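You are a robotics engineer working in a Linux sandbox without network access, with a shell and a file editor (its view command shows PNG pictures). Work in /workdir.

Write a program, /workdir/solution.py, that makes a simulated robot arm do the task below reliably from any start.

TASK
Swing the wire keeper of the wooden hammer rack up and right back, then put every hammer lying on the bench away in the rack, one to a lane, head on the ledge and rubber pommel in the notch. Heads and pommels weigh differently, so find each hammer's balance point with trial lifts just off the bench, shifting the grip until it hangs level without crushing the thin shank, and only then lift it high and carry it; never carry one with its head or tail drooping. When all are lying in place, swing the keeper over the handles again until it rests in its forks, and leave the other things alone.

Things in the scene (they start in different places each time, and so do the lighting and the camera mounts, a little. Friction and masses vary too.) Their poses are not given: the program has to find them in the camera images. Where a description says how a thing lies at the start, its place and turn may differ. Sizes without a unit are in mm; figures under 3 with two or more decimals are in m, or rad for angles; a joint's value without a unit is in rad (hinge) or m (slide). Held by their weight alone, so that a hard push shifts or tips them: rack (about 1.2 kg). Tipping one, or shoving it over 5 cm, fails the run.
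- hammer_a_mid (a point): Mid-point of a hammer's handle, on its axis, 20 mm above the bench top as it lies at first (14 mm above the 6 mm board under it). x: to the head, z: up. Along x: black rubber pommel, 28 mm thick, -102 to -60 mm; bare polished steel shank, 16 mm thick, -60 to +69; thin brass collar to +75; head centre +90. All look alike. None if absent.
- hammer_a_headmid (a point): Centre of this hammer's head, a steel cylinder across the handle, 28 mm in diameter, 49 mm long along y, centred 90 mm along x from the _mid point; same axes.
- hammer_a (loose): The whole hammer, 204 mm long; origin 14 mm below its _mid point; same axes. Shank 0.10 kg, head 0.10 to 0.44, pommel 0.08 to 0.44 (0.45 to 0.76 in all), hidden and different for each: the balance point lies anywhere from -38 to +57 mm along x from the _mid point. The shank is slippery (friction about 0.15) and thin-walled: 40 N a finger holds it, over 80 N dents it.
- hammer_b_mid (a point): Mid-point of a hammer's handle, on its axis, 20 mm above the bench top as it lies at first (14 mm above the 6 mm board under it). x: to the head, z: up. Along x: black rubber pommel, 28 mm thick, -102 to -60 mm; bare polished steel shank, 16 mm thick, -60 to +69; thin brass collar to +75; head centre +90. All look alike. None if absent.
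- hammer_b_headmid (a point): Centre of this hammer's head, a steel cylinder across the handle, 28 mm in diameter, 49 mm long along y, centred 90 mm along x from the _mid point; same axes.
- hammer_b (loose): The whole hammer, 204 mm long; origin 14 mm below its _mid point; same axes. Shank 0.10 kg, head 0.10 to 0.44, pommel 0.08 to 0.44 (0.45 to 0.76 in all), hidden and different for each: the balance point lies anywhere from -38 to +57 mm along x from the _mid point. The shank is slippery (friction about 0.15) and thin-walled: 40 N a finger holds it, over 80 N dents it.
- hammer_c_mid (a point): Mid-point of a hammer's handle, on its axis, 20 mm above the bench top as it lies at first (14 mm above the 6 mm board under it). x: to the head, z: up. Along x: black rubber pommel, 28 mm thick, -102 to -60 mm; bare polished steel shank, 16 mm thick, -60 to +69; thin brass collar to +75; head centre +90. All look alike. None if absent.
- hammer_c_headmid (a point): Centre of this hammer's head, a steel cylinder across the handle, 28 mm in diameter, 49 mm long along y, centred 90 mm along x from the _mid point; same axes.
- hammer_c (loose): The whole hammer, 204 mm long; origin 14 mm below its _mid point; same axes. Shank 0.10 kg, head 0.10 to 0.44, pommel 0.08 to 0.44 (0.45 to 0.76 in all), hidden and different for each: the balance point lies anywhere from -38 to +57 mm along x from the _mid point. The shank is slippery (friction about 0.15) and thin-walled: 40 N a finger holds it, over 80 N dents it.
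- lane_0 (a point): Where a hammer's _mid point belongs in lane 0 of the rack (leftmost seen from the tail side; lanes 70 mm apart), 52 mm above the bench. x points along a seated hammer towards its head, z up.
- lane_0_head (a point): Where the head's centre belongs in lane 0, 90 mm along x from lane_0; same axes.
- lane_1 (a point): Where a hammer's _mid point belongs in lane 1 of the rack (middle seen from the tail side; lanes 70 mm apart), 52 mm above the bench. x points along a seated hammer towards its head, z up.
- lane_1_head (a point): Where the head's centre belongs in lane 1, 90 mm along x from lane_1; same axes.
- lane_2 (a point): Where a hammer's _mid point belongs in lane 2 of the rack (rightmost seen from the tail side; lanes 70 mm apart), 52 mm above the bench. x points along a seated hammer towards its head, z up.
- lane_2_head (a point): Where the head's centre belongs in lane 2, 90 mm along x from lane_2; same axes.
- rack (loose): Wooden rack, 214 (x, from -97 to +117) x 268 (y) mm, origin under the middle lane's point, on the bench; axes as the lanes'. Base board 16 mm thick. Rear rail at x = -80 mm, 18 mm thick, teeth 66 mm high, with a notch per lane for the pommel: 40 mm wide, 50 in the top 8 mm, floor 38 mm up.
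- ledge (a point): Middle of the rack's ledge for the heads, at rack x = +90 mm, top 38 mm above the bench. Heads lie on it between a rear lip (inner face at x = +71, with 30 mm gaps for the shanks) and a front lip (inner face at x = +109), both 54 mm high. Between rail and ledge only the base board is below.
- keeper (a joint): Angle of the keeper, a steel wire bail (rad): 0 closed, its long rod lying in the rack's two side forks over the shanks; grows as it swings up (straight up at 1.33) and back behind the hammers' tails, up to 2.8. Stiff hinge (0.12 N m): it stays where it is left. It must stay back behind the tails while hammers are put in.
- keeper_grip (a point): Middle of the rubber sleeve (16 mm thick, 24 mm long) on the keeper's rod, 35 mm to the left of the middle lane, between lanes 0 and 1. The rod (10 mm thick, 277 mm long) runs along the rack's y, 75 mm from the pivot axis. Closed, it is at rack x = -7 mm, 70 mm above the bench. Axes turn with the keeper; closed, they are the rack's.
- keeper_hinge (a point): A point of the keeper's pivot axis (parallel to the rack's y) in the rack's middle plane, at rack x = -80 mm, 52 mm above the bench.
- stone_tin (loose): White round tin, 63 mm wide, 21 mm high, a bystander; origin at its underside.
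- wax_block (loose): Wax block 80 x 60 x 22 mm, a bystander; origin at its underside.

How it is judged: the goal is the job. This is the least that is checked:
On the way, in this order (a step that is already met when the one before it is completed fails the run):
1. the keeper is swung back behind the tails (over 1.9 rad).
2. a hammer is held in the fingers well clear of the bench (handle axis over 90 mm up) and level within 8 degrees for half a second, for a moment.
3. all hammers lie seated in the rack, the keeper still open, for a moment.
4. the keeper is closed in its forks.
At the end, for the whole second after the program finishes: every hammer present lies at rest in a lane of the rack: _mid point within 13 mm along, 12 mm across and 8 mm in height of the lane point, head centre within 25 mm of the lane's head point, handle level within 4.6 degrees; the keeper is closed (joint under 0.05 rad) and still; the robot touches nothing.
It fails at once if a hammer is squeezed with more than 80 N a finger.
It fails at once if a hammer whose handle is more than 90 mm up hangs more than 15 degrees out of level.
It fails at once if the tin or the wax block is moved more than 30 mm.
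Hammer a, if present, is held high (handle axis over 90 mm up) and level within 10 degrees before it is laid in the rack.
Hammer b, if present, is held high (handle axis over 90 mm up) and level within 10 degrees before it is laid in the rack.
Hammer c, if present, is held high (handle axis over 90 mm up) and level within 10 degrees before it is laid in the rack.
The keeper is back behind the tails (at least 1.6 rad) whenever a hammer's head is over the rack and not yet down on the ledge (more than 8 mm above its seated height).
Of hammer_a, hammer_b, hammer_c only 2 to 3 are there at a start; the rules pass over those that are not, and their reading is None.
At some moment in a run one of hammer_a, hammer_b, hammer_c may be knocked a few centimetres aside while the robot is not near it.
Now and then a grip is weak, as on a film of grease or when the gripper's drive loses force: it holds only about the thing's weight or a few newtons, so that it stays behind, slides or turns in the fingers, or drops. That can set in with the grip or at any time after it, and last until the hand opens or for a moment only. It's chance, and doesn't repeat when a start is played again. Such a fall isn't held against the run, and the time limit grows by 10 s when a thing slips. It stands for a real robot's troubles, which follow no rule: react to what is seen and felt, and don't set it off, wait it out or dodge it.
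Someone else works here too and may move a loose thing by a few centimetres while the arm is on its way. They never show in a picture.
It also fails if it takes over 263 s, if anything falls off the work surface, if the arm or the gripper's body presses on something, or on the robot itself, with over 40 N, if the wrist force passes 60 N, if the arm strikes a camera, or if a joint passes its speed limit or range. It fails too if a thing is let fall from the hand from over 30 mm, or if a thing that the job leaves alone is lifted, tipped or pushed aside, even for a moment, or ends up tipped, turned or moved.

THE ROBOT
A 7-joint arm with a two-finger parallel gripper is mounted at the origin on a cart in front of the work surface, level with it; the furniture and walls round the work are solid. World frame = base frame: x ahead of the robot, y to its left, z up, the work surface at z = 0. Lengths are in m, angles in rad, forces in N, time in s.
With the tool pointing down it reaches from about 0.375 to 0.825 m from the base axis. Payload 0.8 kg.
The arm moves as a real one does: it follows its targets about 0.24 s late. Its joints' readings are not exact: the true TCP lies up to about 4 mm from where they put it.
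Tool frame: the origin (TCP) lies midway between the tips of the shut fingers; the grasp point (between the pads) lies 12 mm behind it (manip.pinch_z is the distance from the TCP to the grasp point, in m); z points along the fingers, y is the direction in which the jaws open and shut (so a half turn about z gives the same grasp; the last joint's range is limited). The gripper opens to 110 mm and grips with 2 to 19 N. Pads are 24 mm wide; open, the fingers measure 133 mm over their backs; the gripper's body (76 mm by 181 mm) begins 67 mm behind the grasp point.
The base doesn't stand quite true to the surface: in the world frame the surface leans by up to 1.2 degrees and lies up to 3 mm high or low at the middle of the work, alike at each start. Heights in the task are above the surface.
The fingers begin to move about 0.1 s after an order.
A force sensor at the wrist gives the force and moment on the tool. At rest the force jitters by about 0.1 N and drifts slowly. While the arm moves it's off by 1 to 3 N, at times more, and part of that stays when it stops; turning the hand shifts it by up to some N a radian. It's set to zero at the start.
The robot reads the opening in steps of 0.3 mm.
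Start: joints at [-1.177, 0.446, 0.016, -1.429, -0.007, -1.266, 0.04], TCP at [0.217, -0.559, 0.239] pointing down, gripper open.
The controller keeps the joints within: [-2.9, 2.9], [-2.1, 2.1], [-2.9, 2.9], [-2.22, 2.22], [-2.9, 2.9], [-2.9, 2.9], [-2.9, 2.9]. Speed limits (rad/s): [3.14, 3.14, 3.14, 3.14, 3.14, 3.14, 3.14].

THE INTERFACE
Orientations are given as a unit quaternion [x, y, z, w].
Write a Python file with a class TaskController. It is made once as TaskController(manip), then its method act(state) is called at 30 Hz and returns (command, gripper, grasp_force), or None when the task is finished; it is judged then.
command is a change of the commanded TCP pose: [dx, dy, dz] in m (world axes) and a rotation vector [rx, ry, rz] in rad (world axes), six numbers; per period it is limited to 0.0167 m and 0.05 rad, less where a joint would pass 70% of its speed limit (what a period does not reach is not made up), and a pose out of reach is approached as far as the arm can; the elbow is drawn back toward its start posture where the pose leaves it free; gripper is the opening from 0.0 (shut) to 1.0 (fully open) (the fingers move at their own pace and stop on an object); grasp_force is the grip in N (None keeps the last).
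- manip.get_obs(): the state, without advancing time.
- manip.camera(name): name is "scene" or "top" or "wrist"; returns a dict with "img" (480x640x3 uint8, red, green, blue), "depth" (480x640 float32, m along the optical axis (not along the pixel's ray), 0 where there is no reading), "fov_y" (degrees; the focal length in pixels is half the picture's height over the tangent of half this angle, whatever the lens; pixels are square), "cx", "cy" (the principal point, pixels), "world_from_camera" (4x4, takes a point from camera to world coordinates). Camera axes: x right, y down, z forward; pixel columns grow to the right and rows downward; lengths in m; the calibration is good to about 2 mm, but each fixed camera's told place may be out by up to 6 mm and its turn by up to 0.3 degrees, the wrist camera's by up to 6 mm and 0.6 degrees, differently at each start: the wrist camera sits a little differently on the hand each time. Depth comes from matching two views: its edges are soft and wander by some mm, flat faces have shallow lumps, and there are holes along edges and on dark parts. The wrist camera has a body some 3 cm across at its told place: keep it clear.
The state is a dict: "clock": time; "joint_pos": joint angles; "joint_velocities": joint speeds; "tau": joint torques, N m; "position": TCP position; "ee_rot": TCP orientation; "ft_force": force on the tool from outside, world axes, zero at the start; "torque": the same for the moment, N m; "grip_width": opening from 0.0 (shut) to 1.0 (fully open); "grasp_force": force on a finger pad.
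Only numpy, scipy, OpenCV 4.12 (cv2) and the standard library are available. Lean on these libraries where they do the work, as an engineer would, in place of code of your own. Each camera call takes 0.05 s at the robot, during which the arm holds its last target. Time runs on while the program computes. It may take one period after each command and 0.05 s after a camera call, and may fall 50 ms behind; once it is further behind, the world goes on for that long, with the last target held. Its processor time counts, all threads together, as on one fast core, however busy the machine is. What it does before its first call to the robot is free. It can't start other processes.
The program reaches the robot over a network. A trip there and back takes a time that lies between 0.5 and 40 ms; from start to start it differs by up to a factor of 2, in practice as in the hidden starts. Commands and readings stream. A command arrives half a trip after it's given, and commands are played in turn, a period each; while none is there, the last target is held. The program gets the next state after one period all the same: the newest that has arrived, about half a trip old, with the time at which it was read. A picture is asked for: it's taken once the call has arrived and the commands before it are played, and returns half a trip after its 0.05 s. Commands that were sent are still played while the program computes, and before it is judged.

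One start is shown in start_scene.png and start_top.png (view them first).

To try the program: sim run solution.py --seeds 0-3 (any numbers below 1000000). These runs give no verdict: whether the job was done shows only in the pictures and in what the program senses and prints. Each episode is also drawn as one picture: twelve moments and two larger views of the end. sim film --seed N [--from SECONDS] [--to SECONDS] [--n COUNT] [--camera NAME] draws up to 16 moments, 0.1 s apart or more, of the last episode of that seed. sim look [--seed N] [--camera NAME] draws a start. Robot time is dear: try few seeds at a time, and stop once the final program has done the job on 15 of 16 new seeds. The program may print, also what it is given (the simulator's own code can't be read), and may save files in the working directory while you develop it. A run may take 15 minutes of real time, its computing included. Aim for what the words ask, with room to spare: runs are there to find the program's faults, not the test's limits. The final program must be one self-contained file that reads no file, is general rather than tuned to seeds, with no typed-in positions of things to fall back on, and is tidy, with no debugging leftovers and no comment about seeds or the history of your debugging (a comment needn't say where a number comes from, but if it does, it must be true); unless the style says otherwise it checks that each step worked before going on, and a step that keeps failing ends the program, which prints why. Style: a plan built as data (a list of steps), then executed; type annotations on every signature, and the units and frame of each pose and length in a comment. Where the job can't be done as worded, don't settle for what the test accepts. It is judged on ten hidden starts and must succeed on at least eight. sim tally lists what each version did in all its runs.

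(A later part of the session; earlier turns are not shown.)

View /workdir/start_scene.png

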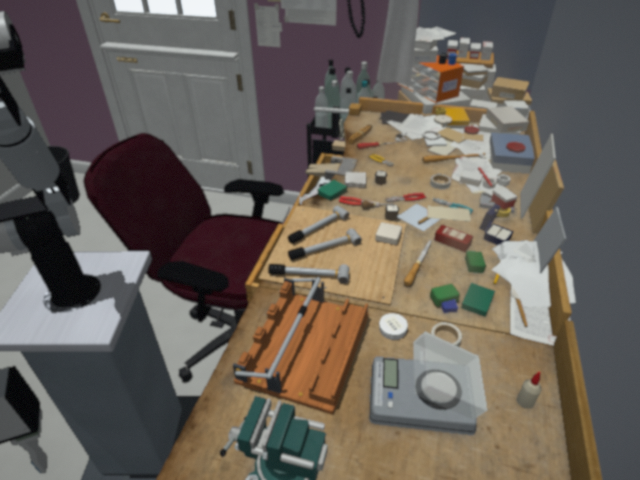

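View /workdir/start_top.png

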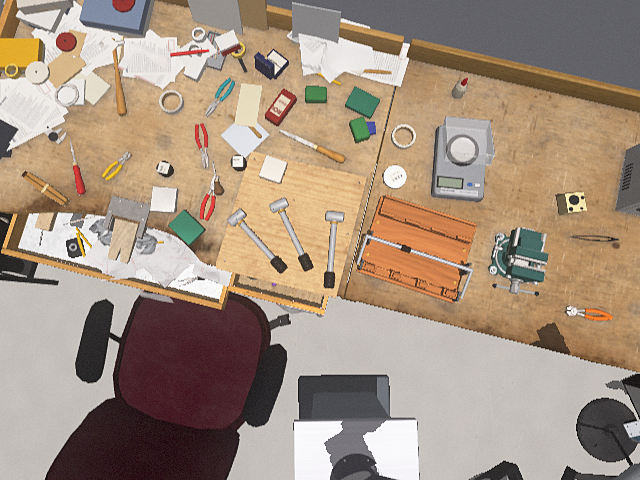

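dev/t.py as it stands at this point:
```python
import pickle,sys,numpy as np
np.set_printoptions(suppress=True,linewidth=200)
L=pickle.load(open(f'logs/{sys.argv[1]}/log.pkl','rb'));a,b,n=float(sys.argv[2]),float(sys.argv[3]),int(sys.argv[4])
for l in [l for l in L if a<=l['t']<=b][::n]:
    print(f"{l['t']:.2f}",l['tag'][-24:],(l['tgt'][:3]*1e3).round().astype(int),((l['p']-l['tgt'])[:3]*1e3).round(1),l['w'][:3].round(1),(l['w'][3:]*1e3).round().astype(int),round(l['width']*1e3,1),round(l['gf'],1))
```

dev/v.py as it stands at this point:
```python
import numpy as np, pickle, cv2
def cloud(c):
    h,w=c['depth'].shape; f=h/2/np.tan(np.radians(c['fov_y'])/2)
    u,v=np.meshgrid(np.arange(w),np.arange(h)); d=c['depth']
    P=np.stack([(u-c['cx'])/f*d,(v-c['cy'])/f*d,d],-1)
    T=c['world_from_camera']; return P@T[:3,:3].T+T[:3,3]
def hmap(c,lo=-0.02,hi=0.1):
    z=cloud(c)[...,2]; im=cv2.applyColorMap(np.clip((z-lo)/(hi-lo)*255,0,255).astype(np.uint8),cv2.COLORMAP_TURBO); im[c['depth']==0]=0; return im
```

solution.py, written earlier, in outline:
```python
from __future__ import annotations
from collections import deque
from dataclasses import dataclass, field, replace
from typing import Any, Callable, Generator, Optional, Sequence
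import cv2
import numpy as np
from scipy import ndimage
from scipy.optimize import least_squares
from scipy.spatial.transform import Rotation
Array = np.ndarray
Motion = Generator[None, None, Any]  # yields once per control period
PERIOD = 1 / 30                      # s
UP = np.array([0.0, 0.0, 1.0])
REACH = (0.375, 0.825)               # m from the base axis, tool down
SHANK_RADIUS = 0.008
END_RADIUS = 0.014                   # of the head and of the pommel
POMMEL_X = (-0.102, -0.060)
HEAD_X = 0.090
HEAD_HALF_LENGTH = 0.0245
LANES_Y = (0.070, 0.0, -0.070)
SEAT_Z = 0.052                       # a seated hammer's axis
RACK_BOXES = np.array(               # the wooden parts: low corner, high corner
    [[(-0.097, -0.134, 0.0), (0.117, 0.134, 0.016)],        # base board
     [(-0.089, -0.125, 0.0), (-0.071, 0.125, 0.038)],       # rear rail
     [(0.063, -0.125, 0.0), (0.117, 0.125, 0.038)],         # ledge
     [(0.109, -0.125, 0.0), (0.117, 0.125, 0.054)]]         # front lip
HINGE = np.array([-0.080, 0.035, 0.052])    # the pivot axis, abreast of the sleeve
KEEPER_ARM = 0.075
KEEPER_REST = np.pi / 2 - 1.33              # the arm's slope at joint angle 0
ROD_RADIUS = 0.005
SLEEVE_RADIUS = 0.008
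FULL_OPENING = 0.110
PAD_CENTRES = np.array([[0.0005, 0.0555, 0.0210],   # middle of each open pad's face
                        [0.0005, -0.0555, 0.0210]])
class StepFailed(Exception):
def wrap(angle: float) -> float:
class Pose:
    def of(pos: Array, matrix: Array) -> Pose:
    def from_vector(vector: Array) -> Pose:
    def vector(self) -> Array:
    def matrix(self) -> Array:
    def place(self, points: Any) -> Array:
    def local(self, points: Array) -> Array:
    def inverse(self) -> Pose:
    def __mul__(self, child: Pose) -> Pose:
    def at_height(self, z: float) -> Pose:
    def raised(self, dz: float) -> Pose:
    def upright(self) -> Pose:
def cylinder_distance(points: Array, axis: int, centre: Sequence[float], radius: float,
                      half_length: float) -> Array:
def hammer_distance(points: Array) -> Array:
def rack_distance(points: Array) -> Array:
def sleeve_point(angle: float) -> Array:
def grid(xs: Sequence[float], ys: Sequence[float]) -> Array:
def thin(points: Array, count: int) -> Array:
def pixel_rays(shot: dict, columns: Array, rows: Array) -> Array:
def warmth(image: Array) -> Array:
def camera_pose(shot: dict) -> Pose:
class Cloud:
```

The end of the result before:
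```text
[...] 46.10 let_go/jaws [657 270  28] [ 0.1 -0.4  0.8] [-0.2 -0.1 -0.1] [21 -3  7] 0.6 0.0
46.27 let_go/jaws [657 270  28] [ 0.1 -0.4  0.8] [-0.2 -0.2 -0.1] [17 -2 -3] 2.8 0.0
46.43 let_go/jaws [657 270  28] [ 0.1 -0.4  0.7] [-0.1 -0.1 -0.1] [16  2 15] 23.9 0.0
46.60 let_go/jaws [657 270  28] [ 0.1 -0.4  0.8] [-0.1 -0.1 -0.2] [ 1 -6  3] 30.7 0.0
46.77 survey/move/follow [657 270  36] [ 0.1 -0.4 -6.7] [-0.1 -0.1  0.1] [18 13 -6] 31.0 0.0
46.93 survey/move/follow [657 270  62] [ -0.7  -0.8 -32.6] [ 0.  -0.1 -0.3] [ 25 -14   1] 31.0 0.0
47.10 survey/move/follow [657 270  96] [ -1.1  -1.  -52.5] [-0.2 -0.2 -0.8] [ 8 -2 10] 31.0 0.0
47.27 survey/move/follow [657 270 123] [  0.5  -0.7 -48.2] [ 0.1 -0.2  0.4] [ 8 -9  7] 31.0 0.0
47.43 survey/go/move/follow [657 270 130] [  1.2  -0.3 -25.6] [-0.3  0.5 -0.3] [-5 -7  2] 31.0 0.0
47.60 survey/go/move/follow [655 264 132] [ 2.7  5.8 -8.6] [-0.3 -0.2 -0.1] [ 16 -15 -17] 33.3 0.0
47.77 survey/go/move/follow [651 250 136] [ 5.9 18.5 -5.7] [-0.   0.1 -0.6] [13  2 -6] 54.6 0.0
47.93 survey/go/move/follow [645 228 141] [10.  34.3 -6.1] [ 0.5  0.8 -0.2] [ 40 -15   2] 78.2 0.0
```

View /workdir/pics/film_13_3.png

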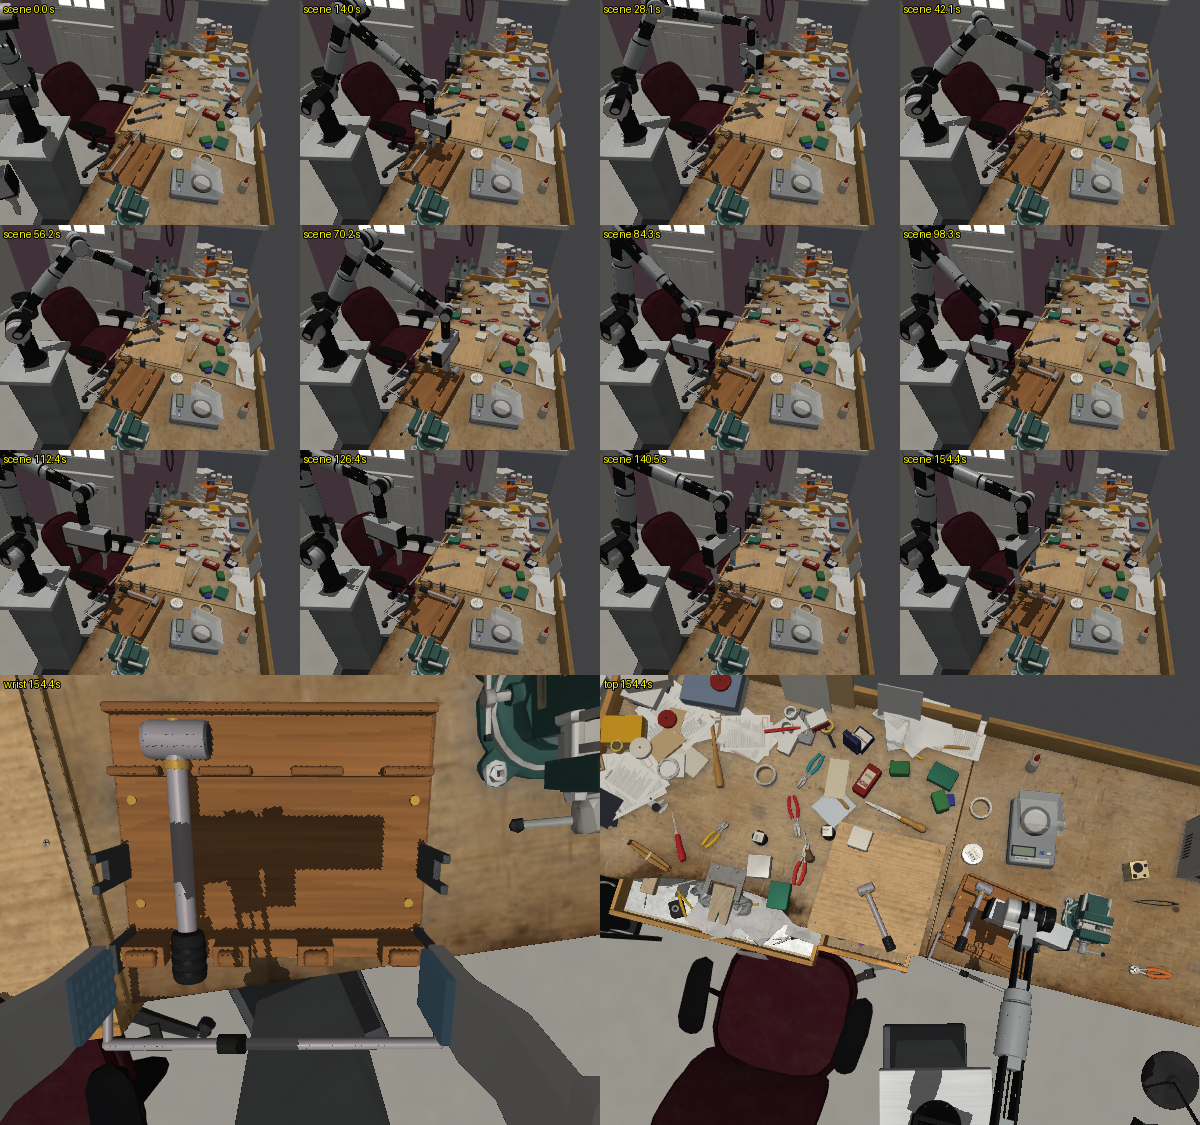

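```bash
cd /workdir/dev; grep -v 'add_from' logs/470945/ev.txt | cut -c1-170; python3 t.py 470945 66.5 72 4;python3 t.py 470945 48.5 53.5 5; python3 t.py 470945 115 124.5 7
```

```bash
cd /workdir/dev; cat > lib.py <<'E'
import sys,pickle,glob,time; sys.path.insert(0,'/workdir')
from solution import *
import solution as S
np.set_printoptions(precision=3,suppress=True,linewidth=200)
def f(p): return None if p is None else np.r_[p.pos*1e3,np.degrees(p.vector[3:])].round(1).tolist()
def pic(k,i): return pickle.load(open(f'/workdir/dev/logs/{k}/{i}.pkl','rb'))
class M:
    def __init__(s,p): s.p=p
    def camera(s,n): return s.p
def view(p):
    r=Robot.__new__(Robot); r.manip=M(p); r.pose=Pose.from_vector(p['pose']); r.width=p['width']; r.from_world=Pose.from_vector(p['bench']).inverse(); r.top_offset=p['top']
    if p['name']=='top': return r.top_view()
    r.mount=Pose.from_vector(p['mount']); return r.wrist_view()
E
python3 -c "
from lib import *
from v import hmap
cv2.imwrite('o.png',np.vstack([np.hstack([pic(486145,i)['img'][...,::-1],hmap(pic(486145,i))]) for i in (22,23)]))"
```

View /workdir/dev/o.png

```text
   0.3 measure_wrist_mount calibrate pic 1 [4.2 1.7 2.5]
   0.3 find_rack first_look pic 2 [596.9, -176.7, -1.1, -8.9, 0.0, 0.0]
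   0.3 find_hammers first_look pic 2 [[590.2, 102.6, 15.4, 15.7, -0.3, 2.0], [597.9, 228.5, 13.2, 40.5, -0.2, -1.3]]
   4.6 find_rack survey pic 3 [590.0, -174.3, 4.2, -9.5, 0.0, 0.0]
   4.6 find_keeper survey pic 3 0.323
   4.6 find_hammers survey pic 3 []
   9.2 find_rack grip_sleeve pic 5 [592.2, -175.6, 3.9, -9.4, 0.0, 0.0]
   9.2 find_keeper grip_sleeve pic 5 0.326
  11.3 find_sleeve grip_sleeve pic 6 [-1.5  0.6 -0.4]
  25.1 find_rack survey pic 7 [590.5, -175.2, 4.0, -9.5, 0.0, 0.0]
  25.1 find_keeper survey pic 7 2.629
  25.1 find_hammers survey pic 7 []
  25.1 PRINT 25 s, swing the keeper back: ok
  28.6 find_hammers approach pic 9 [[591.8, 227.5, 21.0, 40.0, 0.4, -0.3], [581.7, 102.9, 22.1, 14.7, 0.3, -0.6]]
  30.9 track_hammer relocate pic 10 ([591.9, 227.5, 21.1, 39.8, 0.5, -0.4], 'hand', [-8.7, 0.1, -30.3, -0.2, 0.6, -0.4])
  35.0 track_hammer look_in_hand pic 11 ([591.8, 227.3, 31.4, 39.5, 7.3, -0.6], 'hand', [-9.5, 0.2, 9.6, -0.3, 7.3, -0.6])
  35.0 PRINT    trial at +9 mm: droop +6.7 deg, load 6.7 N, moment +0.088 N m
  36.7 track_hammer relocate pic 12 ([593.7, 227.7, 21.1, 39.4, 0.6, -1.1], 'hand', [-8.5, -1.0, 8.8, -0.4, 0.8, -1.1])
  40.2 track_hammer look_in_hand pic 13 ([593.5, 227.9, 30.8, 39.1, 0.4, -0.4], 'hand', [-25.9, 0.1, 9.3, -0.3, 0.5, -0.5])
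  40.2 PRINT    trial at +26 mm: droop -0.2 deg, load 6.7 N, moment -0.010 N m
  41.4 track_hammer look_in_hand pic 14 ([593.5, 227.4, 60.4, 39.4, 0.1, -0.8], 'hand', [-25.8, 0.0, 9.4, -0.0, 0.6, -0.8])
  43.0 track_hammer look_in_hand pic 15 ([593.3, 227.6, 118.4, 39.0, -0.1, -0.9], 'hand', [-25.9, 0.2, 9.4, -0.2, 0.5, -0.9])
  47.2 track_hammer look_in_hand pic 16 ([602.3, -106.6, 118.8, -9.5, -0.2, -0.8], 'hand', [-25.8, 0.2, 9.4, -0.1, 0.5, -0.8])
  47.2 find_rack carry pic 16 [589.4, -174.3, 4.0, -9.5, 0.0, 0.0]
  48.8 track_hammer look_in_hand pic 17 ([600.8, -105.8, 92.0, -9.5, -0.1, -0.7], 'hand', [-25.9, -0.0, 9.3, -0.1, 0.5, -0.7])
  48.8 find_rack lay_down pic 17 [589.9, -170.7, 4.0, -9.6, 0.0, 0.0]
  50.1 track_hammer look_in_hand pic 18 ([602.0, -100.8, 92.6, -9.6, -0.1, -0.8], 'hand', [-25.7, 0.1, 9.3, -0.2, 0.4, -0.8])
  50.1 find_rack lay_down pic 18 [589.3, -174.6, 4.0, -9.4, 0.0, 0.0]
  50.9 track_hammer look_in_hand pic 19 ([600.6, -105.8, 92.8, -9.3, -0.0, -0.6], 'hand', [-25.9, 0.0, 9.4, -0.1, 0.5, -0.6])
  50.9 find_rack lay_down pic 19 [589.4, -173.5, 3.9, -9.6, 0.0, 0.0]
  57.1 find_rack survey pic 20 [588.5, -173.4, 4.1, -8.7, 0.0, 0.0]
  57.1 find_keeper survey pic 20 2.625
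  57.1 find_hammers survey pic 20 [[595.4, -97.3, 55.2, -9.2, 0.3, -1.0]]
  57.1 PRINT 57 s, put hammer 1 away: ok
  59.6 find_hammers approach pic 22 [[599.1, 95.0, 22.1, 15.2, 0.3, 0.1]]
  61.9 track_hammer relocate pic 23 ([599.6, 94.8, 21.9, 15.0, 0.3, -0.9], 'hand', [-8.5, 0.0, -30.5, -0.2, 0.4, -0.9])
  65.9 track_hammer look_in_hand pic 24 ([600.2, 94.7, 31.1, 14.7, -4.8, -0.7], 'hand', [-8.9, 0.0, 8.4, -0.3, -4.7, -0.7])
  65.9 PRINT    trial at +9 mm: droop -5.1 deg, load 4.8 N, moment -0.121 N m
  67.7 track_hammer relocate pic 25 ([601.5, 94.8, 21.9, 14.9, 0.5, -0.8], 'hand', [-7.8, -0.1, 9.1, -0.0, 0.6, -0.7])
  76.4 find_rack survey pic 26 [588.9, -173.0, 3.7, -8.8, 0.0, 0.0]
  76.4 find_keeper survey pic 26 2.626
  76.4 find_hammers survey pic 26 [[595.3, -96.9, 54.9, -9.1, 0.3, -0.3]]
  76.4 PRINT 76 s, put hammer 2 away: the hammer slipped out of the fingers
  79.1 find_hammers approach pic 28 [[601.1, 94.8, 22.0, 14.9, 0.3, -0.6]]
  81.0 track_hammer relocate pic 29 ([601.7, 94.4, 22.0, 14.9, 0.4, -1.0], 'hand', [24.2, -0.2, -31.1, -0.0, 0.5, -1.0])
  85.0 track_hammer look_in_hand pic 30 ([602.4, 94.1, 32.2, 14.8, -0.1, -1.6], 'hand', [24.5, -0.1, 9.2, -0.1, -0.1, -1.6])
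  85.0 PRINT    trial at -25 mm: droop -0.5 deg, load 6.1 N, moment -0.029 N m
  86.8 track_hammer relocate pic 31 ([602.8, 94.1, 21.9, 14.7, 0.2, 0.5], 'hand', [24.5, 0.0, 8.5, -0.1, 0.4, 0.5])
  90.2 track_hammer look_in_hand pic 32 ([602.5, 93.6, 31.9, 14.9, 0.2, 0.5], 'hand', [29.1, 0.1, 9.1, 0.2, 0.3, 0.5])
  90.2 PRINT    trial at -29 mm: droop -0.0 deg, load 5.7 N, moment -0.003 N m
  91.5 track_hammer look_in_hand pic 33 ([602.4, 93.2, 60.4, 14.9, -0.2, 0.5], 'hand', [29.1, -0.1, 9.1, 0.2, 0.2, 0.5])
  93.1 track_hammer look_in_hand pic 34 ([602.4, 93.4, 118.6, 14.7, -0.0, 0.5], 'hand', [29.0, -0.0, 9.2, 0.0, 0.2, 0.5])
  96.0 track_hammer look_in_hand pic 35 ([589.8, -173.6, 118.0, -8.8, 0.0, 0.5], 'hand', [29.3, -0.1, 9.2, 0.0, 0.3, 0.5])
  96.0 find_rack carry pic 35 [589.2, -173.7, 3.9, -9.0, 0.0, 0.0]
  97.4 track_hammer look_in_hand pic 36 ([589.4, -174.0, 92.5, -9.0, -0.1, 0.5], 'hand', [29.5, -0.0, 9.1, 0.1, 0.2, 0.5])
  97.4 find_rack lay_down pic 36 [590.4, -168.7, 19.8, -8.6, 0.0, 0.0]
  99.2 track_hammer look_in_hand pic 37 ([590.9, -167.3, 108.7, -8.4, -0.1, 0.5], 'hand', [29.2, -0.0, 9.1, 0.1, 0.2, 0.5])
  99.2 find_rack lay_down pic 37 [589.2, -173.3, 3.8, -8.9, 0.0, 0.0]
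 100.4 track_hammer look_in_hand pic 38 ([589.2, -173.6, 92.8, -8.9, -0.0, 0.5], 'hand', [29.1, -0.1, 9.1, 0.0, 0.3, 0.5])
 100.4 find_rack lay_down pic 38 [589.4, -173.4, 3.8, -8.9, 0.0, 0.0]
 106.1 find_rack survey pic 39 [588.7, -173.7, 4.0, -8.8, 0.0, 0.0]
 106.1 find_keeper survey pic 39 2.625
 106.1 find_hammers survey pic 39 [[589.0, -173.1, 55.6, -9.1, 0.2, -0.8], [595.6, -97.0, 55.1, -9.0, 0.2, -1.1]]
 106.1 PRINT 106 s, put hammer 2 away: ok
 110.7 find_rack grip_sleeve pic 41 [590.7, -173.8, 4.1, -8.9, 0.0, 0.0]
 110.7 find_keeper grip_sleeve pic 41 2.638
 112.6 find_sleeve grip_sleeve pic 42 [-0.7 -0.4  0.2]
 127.5 find_rack survey pic 43 [589.3, -174.0, 4.3, -8.7, 0.0, 0.0]
 127.5 find_keeper survey pic 43 -0.005
 127.5 find_hammers survey pic 43 [[589.6, -173.2, 55.8, -8.9, 0.1, -0.9], [595.8, -97.1, 55.4, -8.9, 0.1, -1.1]]
 127.5 PRINT 128 s, close the keeper: ok
 127.5 PRINT done: 2 hammers in the rack, keeper closed
66.52 d_balance/go/move/follow [609  97  13] [ 1.1 -0.2 10. ] [-1.  -0.  -4.4] [  4 133  -4] 15.6 19.0
66.65 find_balance/go/settle [609  97  12] [ 2.  -0.1  8.6] [-0.5  0.2 -3.2] [-20 192 -13] 15.6 19.0
66.78 find_balance/go/settle [609  97  12] [2.6 0.2 5.2] [ 1.2  0.8 -2.6] [  33 -140    6] 15.6 19.0
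66.92 find_balance/go/settle [609  97  12] [2.6 0.3 3.4] [ 1.4  0.5 -2.7] [  46 -227   17] 15.6 19.0
67.05 find_balance/go/settle [609  97  12] [2.5 0.2 2.6] [ 1.6  0.7 -2.6] [  51 -256    1] 15.6 19.0
67.18 find_balance/go/settle [609  97  12] [2.4 0.2 2.3] [ 1.6  0.7 -2.4] [  62 -235   -2] 15.6 19.0
67.32 find_balance/jaws [609  97  12] [1.8 0.  1.8] [ 1.9  0.5 -2.5] [  65 -252   15] 15.6 19.0
67.45 find_balance/jaws [609  97  12] [ 0.7 -0.4  1.2] [-0.2  0.3 -0.4] [6 7 1] 20.5 0.0
67.58 find_balance/jaws [609  97  12] [ 0.4 -0.7  1.1] [-0.1  0.3  0. ] [ 2 -8  1] 30.1 0.0
67.72 rial_lift/go/move/follow [609  97  12] [ 0.4 -0.4  1. ] [-0.   0.3 -0.2] [  9 -13 -11] 31.0 0.0
68.03 rial_lift/go/move/follow [606  96  12] [3.1 0.7 0.9] [-0.   0.2  0. ] [-5  0  1] 31.0 0.0
68.16 rial_lift/go/move/follow [600  95  12] [7.8 1.7 0.3] [0.2 0.  0.2] [ -1 -13  -2] 31.0 0.0
68.29 rial_lift/go/move/follow [593  93  12] [11.7  3.  -2.1] [ 0.5  0.2 -0.1] [  9 -13   6] 31.0 0.0
68.42 rial_lift/go/move/follow [585  91  12] [13.8  3.6 -2. ] [ 0.2  0.2 -0.5] [ 6 -3  7] 31.0 0.0
68.56 rial_lift/go/move/follow [580  89  12] [12.9  3.3 -0.5] [0.1 0.3 0.1] [  1 -21  12] 31.0 0.0
68.69 rial_lift/go/move/follow [578  89  12] [8.5 2.  0.3] [-0.1  0.6  0.2] [-4  9 16] 31.0 0.0
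68.83 nce/trial_lift/go/settle [578  89  12] [3.6 0.6 0.7] [ 0.2  0.6 -0.4] [11 -3 -6] 31.0 0.0
68.96 nce/trial_lift/go/settle [578  89  12] [ 1.3 -0.   0.7] [0.2 0.2 0.1] [11 -5 -8] 31.0 0.0
69.09 nce/trial_lift/go/settle [578  89  12] [ 0.5 -0.2  0.7] [ 0.2  0.2 -0.2] [ 8  2 -1] 31.0 0.0
69.22 nce/trial_lift/go/settle [578  89  12] [ 0.2 -0.3  0.7] [ 0.2  0.4 -0.2] [19 -4  8] 31.0 0.0
69.36 _balance/trial_lift/wait [578  89  12] [ 0.1 -0.3  0.7] [ 0.   0.3 -0.2] [ 9 -3  8] 31.0 0.0
69.49 _balance/trial_lift/wait [578  89  12] [ 0.1 -0.3  0.7] [ 0.   0.3 -0.1] [ 7 -1  9] 31.0 0.0
69.62 _balance/trial_lift/jaws [578  89  12] [ 0.1 -0.4  0.7] [ 0.1  0.1 -0.2] [-2 -2 13] 31.0 0.0
69.76 _balance/trial_lift/jaws [578  89  12] [ 0.  -0.4  0.7] [0.1 0.1 0. ] [ 5 -7  1] 26.2 0.0
69.89 _balance/trial_lift/jaws [578  89  12] [ 0.  -0.3  0.8] [ 0.1 -0.1  0.2] [-47 -13  -2] 15.6 19.0
70.03 rial_lift/go/move/follow [578  89  13] [ 0.  -0.3  0.2] [ 0.3  0.3 -0.3] [ 30 -34   4] 15.6 19.0
70.16 rial_lift/go/move/follow [578  89  15] [ 0.  -0.3 -2.2] [ 0.7  0.5 -1. ] [  43 -131   -2] 15.6 18.3
70.29 rial_lift/go/move/follow [578  89  18] [-0.2 -0.3 -5.2] [ 0.4  0.5 -2.1] [ 19 -65  -4] 15.6 18.3
70.42 rial_lift/go/move/follow [578  89  21] [-0.9 -0.5 -6.1] [ 0.2  0.3 -2.4] [ 11 -24   9] 15.6 18.3
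70.56 rial_lift/go/move/follow [578  89  22] [-1.5 -0.7 -4.5] [-0.2  0.5 -1.6] [  9 -11  22] 15.6 18.3
70.69 nce/trial_lift/go/settle [578  89  22] [-1.1 -0.6 -0.7] [-1.6  1.  11.6] [206 170   1] 13.9 18.8
70.83 nce/trial_lift/go/settle [578  89  22] [3.4 0.4 5. ] [-0.7  2.2 14.8] [411  90  31] 1.4 7.8
70.96 nce/trial_lift/go/settle [578  89  22] [3.3 0.5 5.2] [-0.   1.5 12.9] [249 -49  20] 0.6 6.7
71.09 _balance/trial_lift/wait [578  89  22] [3.2 0.5 5.2] [ 0.3  1.5 12.8] [249 -76  29] 0.6 6.7
71.22 _balance/trial_lift/wait [578  89  22] [3.2 0.5 5.2] [ 0.1  1.4 12.8] [251 -77  23] 0.6 6.7
71.36 _balance/trial_lift/wait [578  89  22] [3.2 0.5 5.2] [ 0.1  1.4 13. ] [226 -79  21] 0.6 6.7
71.49 let_go/settle [582  89  27] [-0.1 -0.   0. ] [ 0.2  1.5 12.3] [235 -95  21] 0.6 6.4
71.62 let_go/settle [582  89  27] [-1.4 -0.3  0.3] [-0.   0.5  3.6] [ 31 -27  -3] 0.6 1.8
71.76 let_go/settle [582  89  27] [-2.1 -0.4  0.6] [-0.1  0.3  0. ] [-8 -2  4] 0.6 0.0
71.89 let_go/settle [582  89  27] [-1.1 -0.2  1.5] [-0.2  0.4 -0. ] [  5 -18  -3] 0.6 0.0
48.51 wn/move_hammer/go/settle [ 626 -110   83] [ 0.1 -0.4  0.7] [ 0.1  0.  -6.1] [ 9 -2  0] 15.6 19.0
48.67 wn/move_hammer/go/settle [ 626 -110   83] [-0.  -0.4  0.3] [ 0.   0.1 -6.4] [16 -7 14] 15.6 19.0
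48.98 ve_hammer/go/move/follow [ 627 -109   83] [-0.3 -1.3 -0.3] [-0.1  0.2 -6.3] [ 11 -10  -8] 15.6 19.0
49.15 wn/move_hammer/go/settle [ 627 -106   83] [-0.8 -3.9 -0.4] [ 0.1  0.1 -6.2] [  1 -18   9] 15.6 19.0
49.32 wn/move_hammer/go/settle [ 627 -106   83] [-0.6 -2.9 -0.6] [-0.1  0.2 -6.5] [  9 -10  -4] 15.6 19.0
49.48 wn/move_hammer/go/settle [ 627 -106   83] [-0.4 -1.9 -0.2] [-0.1 -0.  -6.7] [25 -3  3] 15.6 19.0
49.65 wn/move_hammer/go/settle [ 627 -106   83] [ 0.  -0.9  0.5] [ 0.   0.3 -6.3] [10 -6 -3] 15.6 19.0
49.82 wn/move_hammer/go/settle [ 627 -106   83] [0.2 0.1 0.7] [-0.   0.1 -6.5] [23 -4 -5] 15.6 19.0
49.98 wn/move_hammer/go/settle [ 627 -106   83] [0.3 1.  0.7] [ 0.2  0.1 -6.4] [ 22 -22 -10] 15.6 19.0
50.33 ve_hammer/go/move/follow [ 627 -108   83] [0.5 1.8 0.7] [-0.   0.1 -6.3] [  0 -21  -6] 15.6 19.0
50.50 wn/move_hammer/go/settle [ 626 -110   83] [0.9 3.1 0.7] [ 0.   0.4 -6.6] [ 22 -21  -9] 15.6 19.0
50.67 wn/move_hammer/go/settle [ 626 -110   83] [0.3 0.6 0.7] [ 0.1 -0.2 -6.6] [-10 -15   9] 15.6 19.0
50.83 wn/move_hammer/go/settle [ 626 -110   83] [ 0.  -0.2  0.7] [-0.   0.3 -6.5] [7 6 0] 15.6 19.0
51.17 lay_down/move/follow [ 626 -110   82] [ 0.1 -0.3  1.6] [ 0.   0.3 -6.4] [ 12 -13  -2] 15.6 19.0
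51.33 lay_down/move/follow [ 626 -110   79] [ 0.1 -0.5  4.7] [ 0.   0.3 -6.3] [ 4 -8  7] 15.6 19.0
51.50 lay_down/move/follow [ 626 -109   74] [ 0.3 -0.6  9.3] [-0.1  0.1 -6.3] [11 -6 19] 15.6 19.0
51.67 lay_down/move/follow [ 626 -109   67] [ 0.8 -0.8 13.6] [-0.  -0.2 -5.6] [ 12  -5 -16] 15.6 19.0
51.83 lay_down/move/follow [ 626 -109   61] [ 0.2 -0.8 13.2] [ 0.   0.5 -6.6] [ 5 -7  4] 15.6 19.0
52.00 lay_down/move/follow [ 627 -109   55] [-0.  -0.7 11.6] [-0.1  0.5 -6.2] [-3 -8  6] 15.6 19.0
52.17 lay_down/move/follow [ 627 -109   51] [-0.1 -0.7  9.3] [ 0.3  0.5 -6.2] [  2 -16   4] 15.6 19.0
52.33 lay_down/move/follow [ 627 -109   49] [-0.  -0.5  5.9] [-0.  -0.  -6.6] [  6 -11  -6] 15.6 19.0
52.50 lay_down/go/move/follow [ 627 -109   49] [-0.  -0.4  2.9] [-0.1  0.1 -6.3] [16 -8 -4] 15.6 19.0
52.67 lay_down/go/move/follow [ 627 -109   48] [ 0.1 -0.4  2.6] [-0.1  0.2 -6.4] [  2 -18   5] 15.6 19.0
52.83 lay_down/go/move/follow [ 627 -109   46] [ 0.1 -0.4  3.3] [-0.2 -0.1 -6.3] [ -3 -20 -12] 15.6 19.0
53.00 lay_down/go/move/follow [ 627 -109   44] [ 0.1 -0.4  3.5] [ 0.2  0.  -6.1] [  7 -21   3] 15.6 19.0
53.17 lay_down/go/move/follow [ 627 -109   43] [ 0.1 -0.4  3.1] [ 0.1  0.1 -6.1] [ 14  10 -11] 15.6 19.0
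53.33 lay_down/settle [ 627 -109   45] [ 0.2 -0.4  1. ] [-2.   0.7 -1.8] [119 411   1] 15.6 19.0
53.50 lay_down/settle [ 627 -109   45] [ 0.2 -0.4  0.9] [-3.2  1.3  1.3] [190 634  -5] 15.6 19.0
115.01 _keeper/grip_sleeve/jaws [ 445 -116   61] [-0.3 -0.2  0.2] [ 3.1 -0.6 -0.8] [-158 -577   29] 15.9 6.0
115.24 eper/swing_keeper/follow [ 445 -116   61] [-0.8 -0.1 -0.4] [ 2.9 -0.8 -3.3] [-147 -510   34] 15.9 6.0
115.47 eper/swing_keeper/follow [ 446 -116   63] [-1.7 -0.  -1.7] [ 2.4 -0.4 -4. ] [-125 -412   32] 15.9 6.0
115.71 eper/swing_keeper/follow [ 448 -116   66] [-2.7  0.2 -3.7] [ 1.  -0.3 -3.9] [ -34 -160   30] 15.9 6.0
115.94 eper/swing_keeper/follow [ 449 -117   71] [-4.   0.4 -6.4] [-1.2  0.5 -3.4] [ 67 158  29] 15.9 6.0
116.17 eper/swing_keeper/follow [ 452 -117   76] [-4.9  0.6 -6.9] [-3.5  1.1 -2.2] [239 612  15] 15.9 6.0
116.41 eper/swing_keeper/follow [ 455 -117   82] [-5.8  0.8 -7.5] [-5.8  2.4 -1.1] [401 986  20] 15.9 6.0
116.64 eper/swing_keeper/follow [ 459 -118   89] [-7.2  1.1 -8.2] [-6.4  2.9 -0.2] [ 431 1084   25] 15.9 6.0
116.88 eper/swing_keeper/follow [ 465 -119   96] [-8.9  1.5 -8.5] [-6.6  2.6  0.9] [ 462 1207    2] 15.9 6.0
117.11 eper/swing_keeper/follow [ 472 -120  102] [-10.8   1.9  -8.3] [-7.6  3.1  2.9] [ 573 1394    5] 15.9 6.0
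117.34 eper/swing_keeper/follow [ 480 -121  109] [-12.5   2.3  -7.3] [-8.   5.2  4.5] [ 893 1483   10] 15.9 6.0
117.58 eper/swing_keeper/follow [ 489 -123  114] [-11.6   2.1  -3.4] [-3.3  5.7 -0.2] [1031  498    7] 15.9 6.0
117.81 eper/swing_keeper/follow [ 500 -124  117] [-12.7   2.4  -0.6] [-4.3  4.   2.8] [734 794  23] 15.9 6.0
118.04 eper/swing_keeper/follow [ 511 -126  119] [-12.8   2.1   1.2] [-3.8  3.   4.5] [510 770  23] 15.9 6.0
118.28 eper/swing_keeper/follow [ 522 -128  119] [-12.8   2.3   1.8] [-3.1  3.1  4.6] [543 534  44] 15.9 6.0
118.51 eper/swing_keeper/follow [ 534 -130  118] [-13.4   2.5   2.6] [-2.1  3.9  2.8] [631 405  51] 15.9 6.0
118.74 eper/swing_keeper/follow [ 544 -131  114] [-13.4   1.9   4.2] [-2.   3.1  1.8] [556 378  45] 15.9 6.0
118.97 eper/swing_keeper/follow [ 554 -133  109] [-12.3   1.1   6.3] [-1.8  2.4  1.7] [433 372  28] 15.9 6.0
119.21 eper/swing_keeper/follow [ 562 -134  103] [-10.8   0.5   7.9] [-1.8  1.7  1.2] [282 370  26] 15.9 6.0
119.44 eper/swing_keeper/follow [ 569 -135   97] [-9.5  0.2  8.8] [-2.1  0.8  0.9] [123 373  29] 15.9 6.0
119.67 eper/swing_keeper/follow [ 574 -136   90] [-7.7 -0.   9.1] [-2.1 -0.1  1.3] [ 16 376  25] 15.9 6.0
119.91 eper/swing_keeper/follow [ 579 -137   83] [-5.9 -0.1  9. ] [-1.9 -0.2  1.3] [-44 385  19] 15.9 6.0
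120.14 eper/swing_keeper/follow [ 582 -137   77] [-4.3 -0.1  8.4] [-2.2 -0.6  1.7] [-114  391   26] 15.9 6.0
120.38 eper/swing_keeper/follow [ 584 -138   72] [-3.1 -0.2  7.5] [-1.7 -0.7  1.2] [-135  396   29] 15.9 6.0
120.61 eper/swing_keeper/follow [ 586 -138   68] [-2.  -0.2  6.3] [-2.1 -0.7  1.3] [-159  391   21] 15.9 6.0
120.84 eper/swing_keeper/follow [ 587 -138   65] [-1.2 -0.3  4.9] [-2.  -0.5  1.3] [-173  390   38] 15.9 6.0
121.08 eper/swing_keeper/follow [ 587 -138   63] [-0.6 -0.4  3.4] [-1.8 -0.7  1.3] [-197  368   21] 15.9 6.0
121.31 eper/swing_keeper/settle [ 587 -138   63] [-0.1 -0.5  1.8] [-1.8 -1.   1.3] [-222  351   11] 15.9 6.0
121.54 eper/swing_keeper/settle [ 587 -138   63] [ 0.1 -0.5  1. ] [-1.9 -1.2  1.4] [-232  357   19] 15.9 6.0
121.78 ng_keeper/go/move/follow [ 587 -138   62] [ 0.  -0.5  1.3] [-2.  -1.2  1.4] [-247  382   24] 15.9 6.0
122.01 ng_keeper/go/move/follow [ 587 -138   61] [-0.1 -0.4  2.4] [-2.2 -1.2  1.5] [-244  405   27] 15.9 6.0
122.24 ng_keeper/go/move/follow [ 588 -138   59] [-0.1 -0.4  3.4] [-2.1 -1.   1.3] [-228  435   39] 15.9 6.0
122.47 ng_keeper/go/move/follow [ 588 -138   57] [-0.  -0.3  3.8] [-2.2 -1.2  1.6] [-209  439   20] 15.9 6.0
122.71 keeper/swing_keeper/jaws [ 588 -139   60] [ 0.   0.  -0.3] [-5.4  0.1  8.5] [ -6 981  34] 15.9 6.0
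122.94 keeper/swing_keeper/jaws [ 588 -139   60] [ 0.5  1.6 -1. ] [-0.3  0.2 -0.2] [10 -9  6] 38.4 0.0
123.17 swing_keeper/move/follow [ 588 -139   64] [-0.1  0.9 -5.2] [-0.2  0.3 -0.1] [26  8  5] 40.1 0.0
123.41 swing_keeper/move/follow [ 588 -139   93] [ -0.7   0.6 -30. ] [ 0.2  0.5 -0.4] [17 15 -1] 40.1 0.0
123.64 survey/move/follow [ 588 -139  104] [  0.5  -0.  -18.3] [ 0.2 -0.2  0.2] [12 -9 -6] 40.1 0.0
123.88 survey/move/follow [ 588 -139  128] [ -0.   -0.3 -25.4] [-0.1 -0.  -0.8] [15  4 12] 40.1 0.0
124.11 survey/go/move/follow [ 588 -139  131] [ 0.4 -0.6 -8.5] [-0.1  0.3  0. ] [11  8 11] 40.1 0.0
124.34 survey/go/move/follow [ 588 -141  136] [ 0.5  1.3 -5.9] [-0.1  0.5 -0.4] [12 12 21] 67.1 0.0
```

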